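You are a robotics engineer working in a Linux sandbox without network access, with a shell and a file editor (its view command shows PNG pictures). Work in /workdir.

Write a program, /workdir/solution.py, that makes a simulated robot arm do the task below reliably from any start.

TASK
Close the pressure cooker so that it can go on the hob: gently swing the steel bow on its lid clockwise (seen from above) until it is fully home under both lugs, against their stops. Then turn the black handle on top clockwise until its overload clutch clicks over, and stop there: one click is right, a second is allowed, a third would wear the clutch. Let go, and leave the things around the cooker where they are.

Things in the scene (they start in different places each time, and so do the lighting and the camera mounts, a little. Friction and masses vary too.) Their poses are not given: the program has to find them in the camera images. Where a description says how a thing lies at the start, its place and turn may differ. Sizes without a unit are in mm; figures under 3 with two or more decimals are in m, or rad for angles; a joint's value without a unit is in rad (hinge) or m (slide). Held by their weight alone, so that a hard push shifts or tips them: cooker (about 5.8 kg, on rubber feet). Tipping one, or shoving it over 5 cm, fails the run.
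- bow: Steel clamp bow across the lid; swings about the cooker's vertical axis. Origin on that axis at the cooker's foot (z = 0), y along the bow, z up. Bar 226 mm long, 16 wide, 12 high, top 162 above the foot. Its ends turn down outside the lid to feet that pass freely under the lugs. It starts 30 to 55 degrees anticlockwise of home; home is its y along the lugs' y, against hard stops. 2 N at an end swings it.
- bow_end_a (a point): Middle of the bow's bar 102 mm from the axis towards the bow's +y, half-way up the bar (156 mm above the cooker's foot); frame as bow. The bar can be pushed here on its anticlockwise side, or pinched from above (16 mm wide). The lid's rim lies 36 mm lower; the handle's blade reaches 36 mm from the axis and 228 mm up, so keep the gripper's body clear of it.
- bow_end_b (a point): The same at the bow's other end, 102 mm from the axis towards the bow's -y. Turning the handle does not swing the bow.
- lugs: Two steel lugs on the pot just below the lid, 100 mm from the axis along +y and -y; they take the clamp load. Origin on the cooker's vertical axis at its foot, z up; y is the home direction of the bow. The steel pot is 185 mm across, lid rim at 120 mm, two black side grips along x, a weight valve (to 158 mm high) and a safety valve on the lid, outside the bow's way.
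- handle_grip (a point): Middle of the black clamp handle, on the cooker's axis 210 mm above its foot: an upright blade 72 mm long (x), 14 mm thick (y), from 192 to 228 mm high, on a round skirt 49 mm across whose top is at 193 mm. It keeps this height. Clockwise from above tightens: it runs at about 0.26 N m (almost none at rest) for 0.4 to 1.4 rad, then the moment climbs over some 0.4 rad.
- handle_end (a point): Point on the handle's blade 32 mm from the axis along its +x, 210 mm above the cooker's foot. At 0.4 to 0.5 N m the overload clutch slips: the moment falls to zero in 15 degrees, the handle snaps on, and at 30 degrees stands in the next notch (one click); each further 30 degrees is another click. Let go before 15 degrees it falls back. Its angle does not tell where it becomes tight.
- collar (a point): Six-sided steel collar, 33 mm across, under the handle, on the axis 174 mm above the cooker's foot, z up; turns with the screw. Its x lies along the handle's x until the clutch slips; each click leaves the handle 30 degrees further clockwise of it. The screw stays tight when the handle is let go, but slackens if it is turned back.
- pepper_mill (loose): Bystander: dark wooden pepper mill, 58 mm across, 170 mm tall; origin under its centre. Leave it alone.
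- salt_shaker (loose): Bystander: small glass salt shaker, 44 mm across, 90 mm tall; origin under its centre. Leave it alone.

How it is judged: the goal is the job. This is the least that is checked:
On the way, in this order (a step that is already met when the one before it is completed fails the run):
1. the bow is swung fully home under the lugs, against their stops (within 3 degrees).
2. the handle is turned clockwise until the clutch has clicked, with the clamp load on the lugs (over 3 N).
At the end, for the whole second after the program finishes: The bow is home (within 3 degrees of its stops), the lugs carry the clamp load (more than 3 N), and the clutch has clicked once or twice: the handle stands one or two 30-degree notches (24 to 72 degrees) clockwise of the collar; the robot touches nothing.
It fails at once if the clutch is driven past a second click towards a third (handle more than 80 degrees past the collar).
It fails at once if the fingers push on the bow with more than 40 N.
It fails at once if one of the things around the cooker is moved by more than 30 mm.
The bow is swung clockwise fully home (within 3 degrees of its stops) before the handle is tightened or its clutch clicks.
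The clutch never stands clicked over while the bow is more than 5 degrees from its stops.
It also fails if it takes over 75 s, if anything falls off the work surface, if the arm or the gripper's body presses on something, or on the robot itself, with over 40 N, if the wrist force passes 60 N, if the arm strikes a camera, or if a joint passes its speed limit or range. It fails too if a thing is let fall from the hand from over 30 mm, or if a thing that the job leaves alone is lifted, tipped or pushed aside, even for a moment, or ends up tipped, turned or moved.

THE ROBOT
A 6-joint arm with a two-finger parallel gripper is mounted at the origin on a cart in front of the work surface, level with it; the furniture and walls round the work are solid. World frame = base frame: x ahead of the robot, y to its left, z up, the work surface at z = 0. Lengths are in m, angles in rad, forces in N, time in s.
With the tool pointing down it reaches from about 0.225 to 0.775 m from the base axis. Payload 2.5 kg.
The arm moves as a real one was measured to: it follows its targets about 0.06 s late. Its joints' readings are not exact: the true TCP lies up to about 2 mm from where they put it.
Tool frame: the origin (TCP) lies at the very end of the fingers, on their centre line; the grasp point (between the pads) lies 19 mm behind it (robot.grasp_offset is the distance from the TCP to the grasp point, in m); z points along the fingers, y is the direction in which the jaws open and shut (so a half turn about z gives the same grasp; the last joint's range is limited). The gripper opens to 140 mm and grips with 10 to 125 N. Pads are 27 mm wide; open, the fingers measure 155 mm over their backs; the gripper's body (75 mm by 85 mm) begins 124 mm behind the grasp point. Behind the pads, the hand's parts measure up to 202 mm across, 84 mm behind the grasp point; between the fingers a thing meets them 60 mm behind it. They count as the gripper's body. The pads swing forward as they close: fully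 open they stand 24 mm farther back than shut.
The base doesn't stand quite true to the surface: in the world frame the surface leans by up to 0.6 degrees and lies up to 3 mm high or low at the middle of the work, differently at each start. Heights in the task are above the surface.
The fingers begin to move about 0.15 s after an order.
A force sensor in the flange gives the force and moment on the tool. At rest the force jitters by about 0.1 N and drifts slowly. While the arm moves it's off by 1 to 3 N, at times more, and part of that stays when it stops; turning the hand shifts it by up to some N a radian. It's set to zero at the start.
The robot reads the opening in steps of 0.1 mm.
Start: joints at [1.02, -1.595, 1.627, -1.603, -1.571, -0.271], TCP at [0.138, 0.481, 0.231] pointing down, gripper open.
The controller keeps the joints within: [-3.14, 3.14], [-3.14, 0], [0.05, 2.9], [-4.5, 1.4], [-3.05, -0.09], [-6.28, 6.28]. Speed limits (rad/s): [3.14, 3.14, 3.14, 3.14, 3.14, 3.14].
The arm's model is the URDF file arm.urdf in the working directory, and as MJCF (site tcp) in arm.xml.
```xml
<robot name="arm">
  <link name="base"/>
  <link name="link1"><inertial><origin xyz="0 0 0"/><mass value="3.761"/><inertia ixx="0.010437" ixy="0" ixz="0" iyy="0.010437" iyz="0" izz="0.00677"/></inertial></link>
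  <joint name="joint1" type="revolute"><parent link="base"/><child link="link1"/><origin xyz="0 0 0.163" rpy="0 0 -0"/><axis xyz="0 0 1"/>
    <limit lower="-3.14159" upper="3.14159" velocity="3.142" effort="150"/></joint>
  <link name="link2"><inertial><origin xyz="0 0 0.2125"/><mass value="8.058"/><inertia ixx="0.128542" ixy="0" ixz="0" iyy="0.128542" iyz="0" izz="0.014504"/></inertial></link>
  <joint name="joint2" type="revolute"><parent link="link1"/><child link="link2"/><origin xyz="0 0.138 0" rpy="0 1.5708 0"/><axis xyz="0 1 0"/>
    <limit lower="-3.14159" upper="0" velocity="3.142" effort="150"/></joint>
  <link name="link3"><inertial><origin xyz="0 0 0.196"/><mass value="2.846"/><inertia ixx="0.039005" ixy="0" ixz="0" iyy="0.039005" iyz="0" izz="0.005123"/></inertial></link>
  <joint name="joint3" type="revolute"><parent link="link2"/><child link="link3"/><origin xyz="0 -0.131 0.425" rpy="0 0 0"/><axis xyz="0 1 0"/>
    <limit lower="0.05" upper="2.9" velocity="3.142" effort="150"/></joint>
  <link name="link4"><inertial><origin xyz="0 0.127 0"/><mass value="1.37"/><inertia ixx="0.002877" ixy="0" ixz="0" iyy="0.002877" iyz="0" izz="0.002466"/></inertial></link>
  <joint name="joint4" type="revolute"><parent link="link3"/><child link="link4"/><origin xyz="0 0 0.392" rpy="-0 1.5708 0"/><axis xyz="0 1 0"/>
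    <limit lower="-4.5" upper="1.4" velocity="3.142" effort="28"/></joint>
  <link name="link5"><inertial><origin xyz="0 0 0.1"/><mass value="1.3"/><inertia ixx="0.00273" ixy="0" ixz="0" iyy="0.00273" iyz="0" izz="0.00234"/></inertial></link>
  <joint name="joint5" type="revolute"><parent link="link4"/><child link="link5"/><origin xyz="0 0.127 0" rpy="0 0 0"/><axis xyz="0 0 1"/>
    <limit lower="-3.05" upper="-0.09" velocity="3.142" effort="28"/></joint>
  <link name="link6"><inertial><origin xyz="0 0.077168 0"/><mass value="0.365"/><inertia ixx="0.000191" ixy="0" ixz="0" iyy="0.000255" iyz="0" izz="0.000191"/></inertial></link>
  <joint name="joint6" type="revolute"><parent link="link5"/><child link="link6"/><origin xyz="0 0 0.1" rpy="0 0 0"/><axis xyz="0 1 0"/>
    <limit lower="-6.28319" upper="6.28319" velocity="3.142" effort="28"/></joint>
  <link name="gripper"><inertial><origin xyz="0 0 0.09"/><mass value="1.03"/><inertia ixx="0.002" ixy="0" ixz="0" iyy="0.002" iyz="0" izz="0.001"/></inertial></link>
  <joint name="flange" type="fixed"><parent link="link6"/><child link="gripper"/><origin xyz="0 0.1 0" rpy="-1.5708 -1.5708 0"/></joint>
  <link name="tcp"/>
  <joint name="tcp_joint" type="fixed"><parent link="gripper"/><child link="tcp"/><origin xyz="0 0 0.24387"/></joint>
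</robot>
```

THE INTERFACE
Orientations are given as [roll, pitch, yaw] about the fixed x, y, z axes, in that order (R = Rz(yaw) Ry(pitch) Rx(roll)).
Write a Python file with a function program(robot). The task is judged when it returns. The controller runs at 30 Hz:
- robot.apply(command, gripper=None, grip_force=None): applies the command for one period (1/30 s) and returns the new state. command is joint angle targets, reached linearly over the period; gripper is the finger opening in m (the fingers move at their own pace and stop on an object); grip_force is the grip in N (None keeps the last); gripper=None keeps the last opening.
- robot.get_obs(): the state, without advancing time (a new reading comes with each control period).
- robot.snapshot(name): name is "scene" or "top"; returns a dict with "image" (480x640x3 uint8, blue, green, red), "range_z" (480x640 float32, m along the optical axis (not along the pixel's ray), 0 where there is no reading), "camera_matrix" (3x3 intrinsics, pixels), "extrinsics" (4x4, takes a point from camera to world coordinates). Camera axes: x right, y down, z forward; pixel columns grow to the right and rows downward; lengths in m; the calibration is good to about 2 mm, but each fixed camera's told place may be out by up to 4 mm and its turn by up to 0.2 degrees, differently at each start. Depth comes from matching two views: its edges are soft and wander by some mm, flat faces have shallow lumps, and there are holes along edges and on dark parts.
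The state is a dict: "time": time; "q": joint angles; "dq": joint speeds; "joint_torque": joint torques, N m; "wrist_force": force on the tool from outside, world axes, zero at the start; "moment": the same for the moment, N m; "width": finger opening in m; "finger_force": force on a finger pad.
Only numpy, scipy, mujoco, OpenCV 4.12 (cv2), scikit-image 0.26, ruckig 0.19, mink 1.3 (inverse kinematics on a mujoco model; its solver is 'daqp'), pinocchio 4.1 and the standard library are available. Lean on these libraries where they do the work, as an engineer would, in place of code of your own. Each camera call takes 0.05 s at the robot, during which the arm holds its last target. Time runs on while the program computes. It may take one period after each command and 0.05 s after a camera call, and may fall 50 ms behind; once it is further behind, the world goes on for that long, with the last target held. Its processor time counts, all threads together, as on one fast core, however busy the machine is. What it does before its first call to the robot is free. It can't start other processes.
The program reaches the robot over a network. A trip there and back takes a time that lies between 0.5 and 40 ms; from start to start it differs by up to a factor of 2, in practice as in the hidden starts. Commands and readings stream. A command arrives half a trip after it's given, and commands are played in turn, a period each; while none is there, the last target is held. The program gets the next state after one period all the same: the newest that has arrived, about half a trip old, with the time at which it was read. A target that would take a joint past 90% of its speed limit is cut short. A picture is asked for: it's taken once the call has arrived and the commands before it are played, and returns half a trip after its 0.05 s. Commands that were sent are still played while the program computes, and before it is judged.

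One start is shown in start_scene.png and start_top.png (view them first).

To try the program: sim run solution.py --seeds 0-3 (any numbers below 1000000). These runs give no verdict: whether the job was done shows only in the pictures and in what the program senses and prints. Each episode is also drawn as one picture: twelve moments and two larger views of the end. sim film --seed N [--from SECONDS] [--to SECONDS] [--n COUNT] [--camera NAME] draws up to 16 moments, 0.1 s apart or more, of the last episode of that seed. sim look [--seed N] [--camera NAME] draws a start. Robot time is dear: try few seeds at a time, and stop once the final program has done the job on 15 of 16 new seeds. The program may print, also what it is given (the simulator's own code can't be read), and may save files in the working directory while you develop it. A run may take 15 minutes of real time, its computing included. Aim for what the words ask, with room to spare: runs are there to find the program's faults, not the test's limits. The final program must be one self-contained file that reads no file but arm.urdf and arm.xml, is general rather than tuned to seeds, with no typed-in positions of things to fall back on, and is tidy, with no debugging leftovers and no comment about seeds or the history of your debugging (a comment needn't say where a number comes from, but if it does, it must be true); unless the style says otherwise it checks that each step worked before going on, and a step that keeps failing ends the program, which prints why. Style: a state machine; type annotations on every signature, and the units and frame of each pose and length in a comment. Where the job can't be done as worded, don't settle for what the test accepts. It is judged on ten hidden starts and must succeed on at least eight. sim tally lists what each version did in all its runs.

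View /workdir/start_scene.png

View /workdir/start_top.png

```bash
cd /workdir; ls -la; cat arm.xml; sim --help; sim run --help; nproc
```

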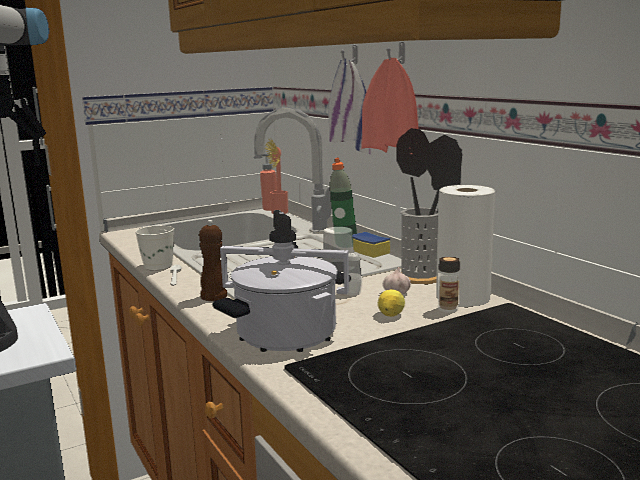

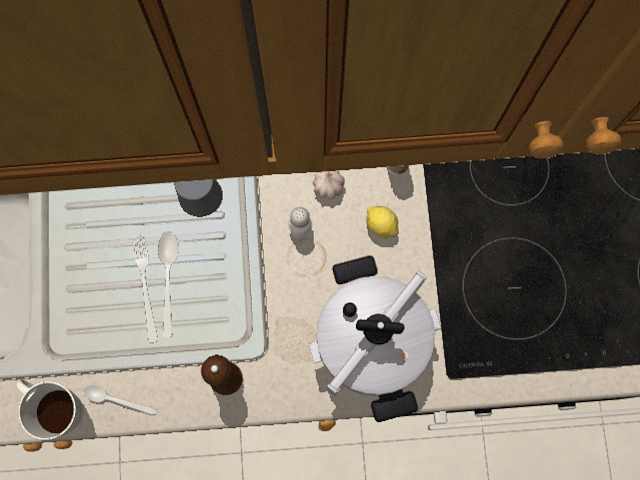

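```text
total 1080
drwxr-xr-x  3 agent agent   4096 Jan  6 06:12 .
drwxr-xr-x 23 root  root    4096 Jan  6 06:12 ..
-rw-r--r--  1 agent agent   2854 Jan  1  1970 arm.urdf
-rw-r--r--  1 agent agent   1910 Jan  1  1970 arm.xml
drwxr-xr-x  2 agent agent   4096 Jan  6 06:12 pics
-rw-r--r--  1 agent agent 563701 Jan  1  1970 start_scene.png
-rw-r--r--  1 agent agent 517594 Jan  1  1970 start_top.png
<mujoco model="arm">
  <compiler angle="radian" eulerseq="XYZ"/>
  <worldbody>
    <body name="link1" pos="0 0 0.163" euler="0 0 -0">
      <joint name="joint1" axis="0 0 1" range="-3.14159 3.14159" armature="2.92"/>
      <inertial pos="0 0 0" mass="3.761" fullinertia="0.010437 0.010437 0.00677 0 0 0"/>
      <body name="link2" pos="0 0.138 0" euler="0 1.5708 0">
        <joint name="joint2" axis="0 1 0" range="-3.14159 0" armature="2.93"/>
        <inertial pos="0 0 0.2125" mass="8.058" fullinertia="0.128542 0.128542 0.014504 0 0 0"/>
        <body name="link3" pos="0 -0.131 0.425" euler="0 0 0">
          <joint name="joint3" axis="0 1 0" range="0.05 2.9" armature="2.59"/>
          <inertial pos="0 0 0.196" mass="2.846" fullinertia="0.039005 0.039005 0.005123 0 0 0"/>
          <body name="link4" pos="0 0 0.392" euler="-0 1.5708 0">
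            <joint name="joint4" axis="0 1 0" range="-4.5 1.4" armature="0.304"/>
            <inertial pos="0 0.127 0" mass="1.37" fullinertia="0.002877 0.002877 0.002466 0 0 0"/>
            <body name="link5" pos="0 0.127 0" euler="0 0 0">
              <joint name="joint5" axis="0 0 1" range="-3.05 -0.09" armature="0.299"/>
              <inertial pos="0 0 0.1" mass="1.3" fullinertia="0.00273 0.00273 0.00234 0 0 0"/>
              <body name="link6" pos="0 0 0.1" euler="0 0 0">
                <joint name="joint6" axis="0 1 0" range="-6.28319 6.28319" armature="0.292"/>
                <inertial pos="0 0.077168 0" mass="0.365" fullinertia="0.000191 0.000255 0.000191 0 0 0"/>
                <body name="gripper" pos="0 0.1 0" euler="-1.5708 -1.5708 0">
                  <inertial pos="0 0 0.090" mass="1.03" diaginertia="0.002 0.002 0.001"/>
                  <site name="tcp" pos="0 0 0.24387"/>
                </body>
              </body>
            </body>
          </body>
        </body>
      </body>
    </body>
  </worldbody>
</mujoco>usage: sim [-h] {run,look,film,tally} ...

positional arguments:
  {run,look,film,tally}

options:
  -h, --help            show this help message and exit
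usage: sim run [-h] [--seeds SEEDS] [--film] program

positional arguments:
  program

options:
  -h, --help     show this help message and exit
  --seeds SEEDS
  --film
4
```

```bash
cd /workdir; mkdir -p dev; cat > dev/cap.py <<'E'
import numpy as np, pickle, time, os
def program(robot):
    o=robot.get_obs(); print(o, robot.grasp_offset, [a for a in dir(robot) if a[0]!='_'])
    d={n:[robot.snapshot(n) for _ in range(3)] for n in('top','scene')}
    pickle.dump(d,open('/workdir/dev/cap_%d.pkl'%(time.time()*1000),'wb'))
    for n in d: print(d[n][0]['camera_matrix'],d[n][0]['extrinsics'])
E
sim run dev/cap.py --seeds 0-5; ls dev pics; sim look --help; sim film --help
```

```text
seed 0: ran (1.74 s)
  peaks (forces smoothed over 0.04 s; joint_speed as a share of its limit): {'wrist_N': 0.04, 'joint_speed': 0.0}
  printed:
    {'time': 0.0, 'q': array([ 1.0197  , -1.5945  ,  1.6272  , -1.6035  , -1.5708  , -0.271308]), 'dq': array([ 1.86818381e-03, -1.11867397e-03, -3.75977501e-03, -2.05860261e-03,
           -2.93147478e-03, -6.97921078e-05]), 'joint_torque': array([ 5.29389874e-02, -2.26745889e+01, -2.36871935e+01, -2.69836600e+00,
           -1.81096898e-02,  2.47490563e-02]), 'wrist_force': array([0., 0., 0.]), 'moment': array([-3.02623582e-05, -4.25801048e-04,  2.57571482e-04]), 'finger_force': 0.0, 'width': 0.139984} 0.0188 ['IKError', 'apply', 'get_obs', 'grasp_offset', 'snapshot']
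    [[829.14393226   0.         317.26745781]
     [  0.         829.14393226 248.87722786]
     [  0.           0.           1.        ]] [[-0.00313912 -0.97913374  0.20319269  0.3762197 ]
     [-0.99998551  0.00396245  0.00364526 -0.16357011]
     [-0.00437433 -0.2031783  -0.97913198  1.43128908]
     [ 0.          0.          0.          1.        ]]
    [[655.75039109   0.         314.80071752]
     [  0.         655.75039109 238.45201512]
     [  0.           0.           1.        ]] [[ 0.87397834 -0.1493648   0.46244136  0.00721991]
     [-0.48486881 -0.20414197  0.8504283  -1.31462147]
     [-0.03262036 -0.96747931 -0.250838    0.47739292]
     [ 0.          0.          0.          1.        ]]
seed 1: ran (1.77 s)
  peaks (forces smoothed over 0.04 s; joint_speed as a share of its limit): {'wrist_N': 0.02, 'joint_speed': 0.0}
  printed:
    {'time': 0.0, 'q': array([ 1.0197  , -1.5945  ,  1.6272  , -1.6035  , -1.5708  , -0.271296]), 'dq': array([-2.00385457e-04,  9.29704054e-04, -3.20760556e-03, -3.57299590e-05,
            3.99710070e-03,  3.03112516e-03]), 'joint_torque': array([ -0.17275037, -22.34836985, -23.68084604,  -2.70716286,
             0.04321937,   0.05757014]), 'wrist_force': array([0., 0., 0.]), 'moment': array([0.00493528, 0.00328999, 0.00185967]), 'finger_force': 0.0, 'width': 0.139984} 0.0188 ['IKError', 'apply', 'get_obs', 'grasp_offset', 'snapshot']
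    [[829.14393226   0.         317.26745781]
     [  0.         829.14393226 248.87722786]
     [  0.           0.           1.        ]] [[-0.01904471 -0.98508899  0.17098822  0.3900341 ]
     [-0.99980425  0.0178465  -0.00854208 -0.16626822]
     [ 0.00536316 -0.17111743 -0.98523604  1.4275267 ]
     [ 0.          0.          0.          1.        ]]
    [[655.75039109   0.         314.80071752]
     [  0.         655.75039109 238.45201512]
     [  0.           0.           1.        ]] [[ 0.87286494 -0.136914    0.46836029  0.02648685]
     [-0.48786961 -0.22619972  0.84309959 -1.29387909]
     [-0.00948917 -0.96441083 -0.26423799  0.4910611 ]
     [ 0.          0.          0.          1.        ]]
seed 2: ran (1.72 s)
  peaks (forces smoothed over 0.04 s; joint_speed as a share of its limit): {'wrist_N': 0.02, 'joint_speed': 0.0}
  printed:
    {'time': 0.0, 'q': array([ 1.0197  , -1.5945  ,  1.6272  , -1.6035  , -1.5708  , -0.271296]), 'dq': array([-0.00121476, -0.00150714,  0.00314838,  0.00130956,  0.00239   ,
           -0.00310421]), 'joint_torque': array([ 1.11502584e-01, -2.29033881e+01, -2.36830806e+01, -2.69517595e+00,
           -1.05150453e-02, -4.45099100e-02]), 'wrist_force': array([0., 0., 0.]), 'moment': array([-7.57620901e-05,  7.16987818e-04,  5.40675819e-04]), 'finger_force': 0.0, 'width': 0.139984} 0.0188 ['IKError', 'apply', 'get_obs', 'grasp_offset', 'snapshot']
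    [[829.14393226   0.         317.26745781]
     [  0.         829.14393226 248.87722786]
     [  0.           0.           1.        ]] [[-0.02857748 -0.97954869  0.19916751  0.36018577]
     [-0.99947879  0.03099441  0.00902732 -0.18368975]
     [-0.01501578 -0.19880572 -0.97992388  1.45112048]
     [ 0.          0.          0.          1.        ]]
    [[655.75039109   0.         314.80071752]
     [  0.         655.75039109 238.45201512]
     [  0.           0.           1.        ]] [[ 0.87572765 -0.1213907   0.46729582  0.0022565 ]
     [-0.48279074 -0.22772543  0.84560879 -1.31723388]
     [ 0.00376609 -0.96612909 -0.25803176  0.48189312]
     [ 0.          0.          0.          1.        ]]
seed 3: ran (1.73 s)
  peaks (forces smoothed over 0.04 s; joint_speed as a share of its limit): {'wrist_N': 0.03, 'joint_speed': 0.0}
  printed:
    {'time': 0.0, 'q': array([ 1.0197  , -1.5945  ,  1.6272  , -1.6035  , -1.570788, -0.271296]), 'dq': array([-0.00159424,  0.00175626, -0.00023444,  0.00281045, -0.00117476,
           -0.00174884]), 'joint_torque': array([ 2.76440913e-01, -2.30289670e+01, -2.36939697e+01, -2.62413955e+00,
            3.58078012e-02, -8.86467931e-03]), 'wrist_force': array([0., 0., 0.]), 'moment': array([-0.00388527,  0.00060854,  0.00296184]), 'finger_force': 0.0, 'width': 0.139984} 0.0188 ['IKError', 'apply', 'get_obs', 'grasp_offset', 'snapshot']
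    [[829.14393226   0.         317.26745781]
     [  0.         829.14393226 248.87722786]
     [  0.           0.           1.        ]] [[-0.01229175 -0.98055753  0.19584647  0.36387727]
     [-0.99988175  0.01386326  0.00665536 -0.17832883]
     [-0.00924103 -0.19574151 -0.98061198  1.44259384]
     [ 0.          0.          0.          1.        ]]
    [[655.75039109   0.         314.80071752]
     [  0.         655.75039109 238.45201512]
     [  0.           0.           1.        ]] [[ 0.88343629 -0.09012197  0.45980251  0.00716224]
     [-0.46742518 -0.2375091   0.85152988 -1.30404182]
     [ 0.03246573 -0.96719567 -0.25194944  0.48383062]
     [ 0.          0.          0.          1.        ]]
seed 4: ran (1.8 s)
  peaks (forces smoothed over 0.04 s; joint_speed as a share of its limit): {'wrist_N': 0.03, 'joint_speed': 0.0}
  printed:
    {'time': 0.0, 'q': array([ 1.0197  , -1.5945  ,  1.6272  , -1.6035  , -1.5708  , -0.271296]), 'dq': array([-0.00065036,  0.00087442, -0.00129039, -0.00075816, -0.00175179,
            0.00118122]), 'joint_torque': array([ -0.13407483, -22.46131321, -23.72679253,  -2.69224722,
            -0.06993282,  -0.03383469]), 'wrist_force': array([0., 0., 0.]), 'moment': array([ 0.00068922, -0.00128906,  0.00603219]), 'finger_force': 0.0, 'width': 0.139984} 0.0188 ['IKError', 'apply', 'get_obs', 'grasp_offset', 'snapshot']
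    [[829.14393226   0.         317.26745781]
     [  0.         829.14393226 248.87722786]
     [  0.           0.           1.        ]] [[-0.07216475 -0.97729595  0.19921063  0.38837204]
     [-0.99738674  0.07140246 -0.01101764 -0.16603854]
     [-0.00345664 -0.19948512 -0.97989476  1.4275058 ]
     [ 0.          0.          0.          1.        ]]
    [[655.75039109   0.         314.80071752]
     [  0.         655.75039109 238.45201512]
     [  0.           0.           1.        ]] [[ 8.74215400e-01 -1.38909094e-01  4.65243697e-01  2.17218540e-02]
     [-4.85538270e-01 -2.50400492e-01  8.37587119e-01 -1.29031701e+00]
     [ 1.48782679e-04 -9.58125178e-01 -2.86349647e-01  5.13953793e-01]
     [ 0.00000000e+00  0.00000000e+00  0.00000000e+00  1.00000000e+00]]
seed 5: ran (1.81 s)
  peaks (forces smoothed over 0.04 s; joint_speed as a share of its limit): {'wrist_N': 0.02, 'joint_speed': 0.0}
  printed:
    {'time': 0.0, 'q': array([ 1.0197  , -1.5945  ,  1.6272  , -1.6035  , -1.5708  , -0.271308]), 'dq': array([ 0.00097807,  0.0040418 , -0.00174585, -0.00332784,  0.00131187,
           -0.00010446]), 'joint_torque': array([  0.05342422, -23.08147458, -23.75788917,  -2.64137658,
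            -0.08749393,   0.0287125 ]), 'wrist_force': array([0., 0., 0.]), 'moment': array([-0.00580532, -0.0020418 , -0.00049527]), 'finger_force': 0.0, 'width': 0.139984} 0.0188 ['IKError', 'apply', 'get_obs', 'grasp_offset', 'snapshot']
    [[829.14393226   0.         317.26745781]
     [  0.         829.14393226 248.87722786]
     [  0.           0.           1.        ]] [[-0.03568601 -0.97712934  0.20963007  0.35406366]
     [-0.99929029  0.03742078  0.00431362 -0.18048303]
     [-0.01205948 -0.20932735 -0.97777126  1.45166775]
     [ 0.          0.          0.          1.        ]]
    [[655.75039109   0.         314.80071752]
     [  0.         655.75039109 238.45201512]
     [  0.           0.           1.        ]] [[ 0.86759227 -0.1326768   0.47924996  0.01317227]
     [-0.49693979 -0.1958769   0.84538931 -1.28965541]
     [-0.01828955 -0.9716116  -0.23587366  0.47271683]
     [ 0.          0.          0.          1.        ]]
6 run
dev:
cap.py
cap_1799216011375.pkl
cap_1799216011814.pkl
cap_1799216012206.pkl
cap_1799216015932.pkl
cap_1799216025953.pkl
cap_1799216026700.pkl

pics:
usage: sim look [-h] [--seed SEED] [--camera CAMERA]

options:
  -h, --help       show this help message and exit
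  --seed SEED
  --camera CAMERA
usage: sim film [-h] [--seed SEED] [--from START] [--to STOP] [--n N]
                [--camera CAMERA]

options:
  -h, --help       show this help message and exit
  --seed SEED
  --from START
  --to STOP
  --n N
  --camera CAMERA
```

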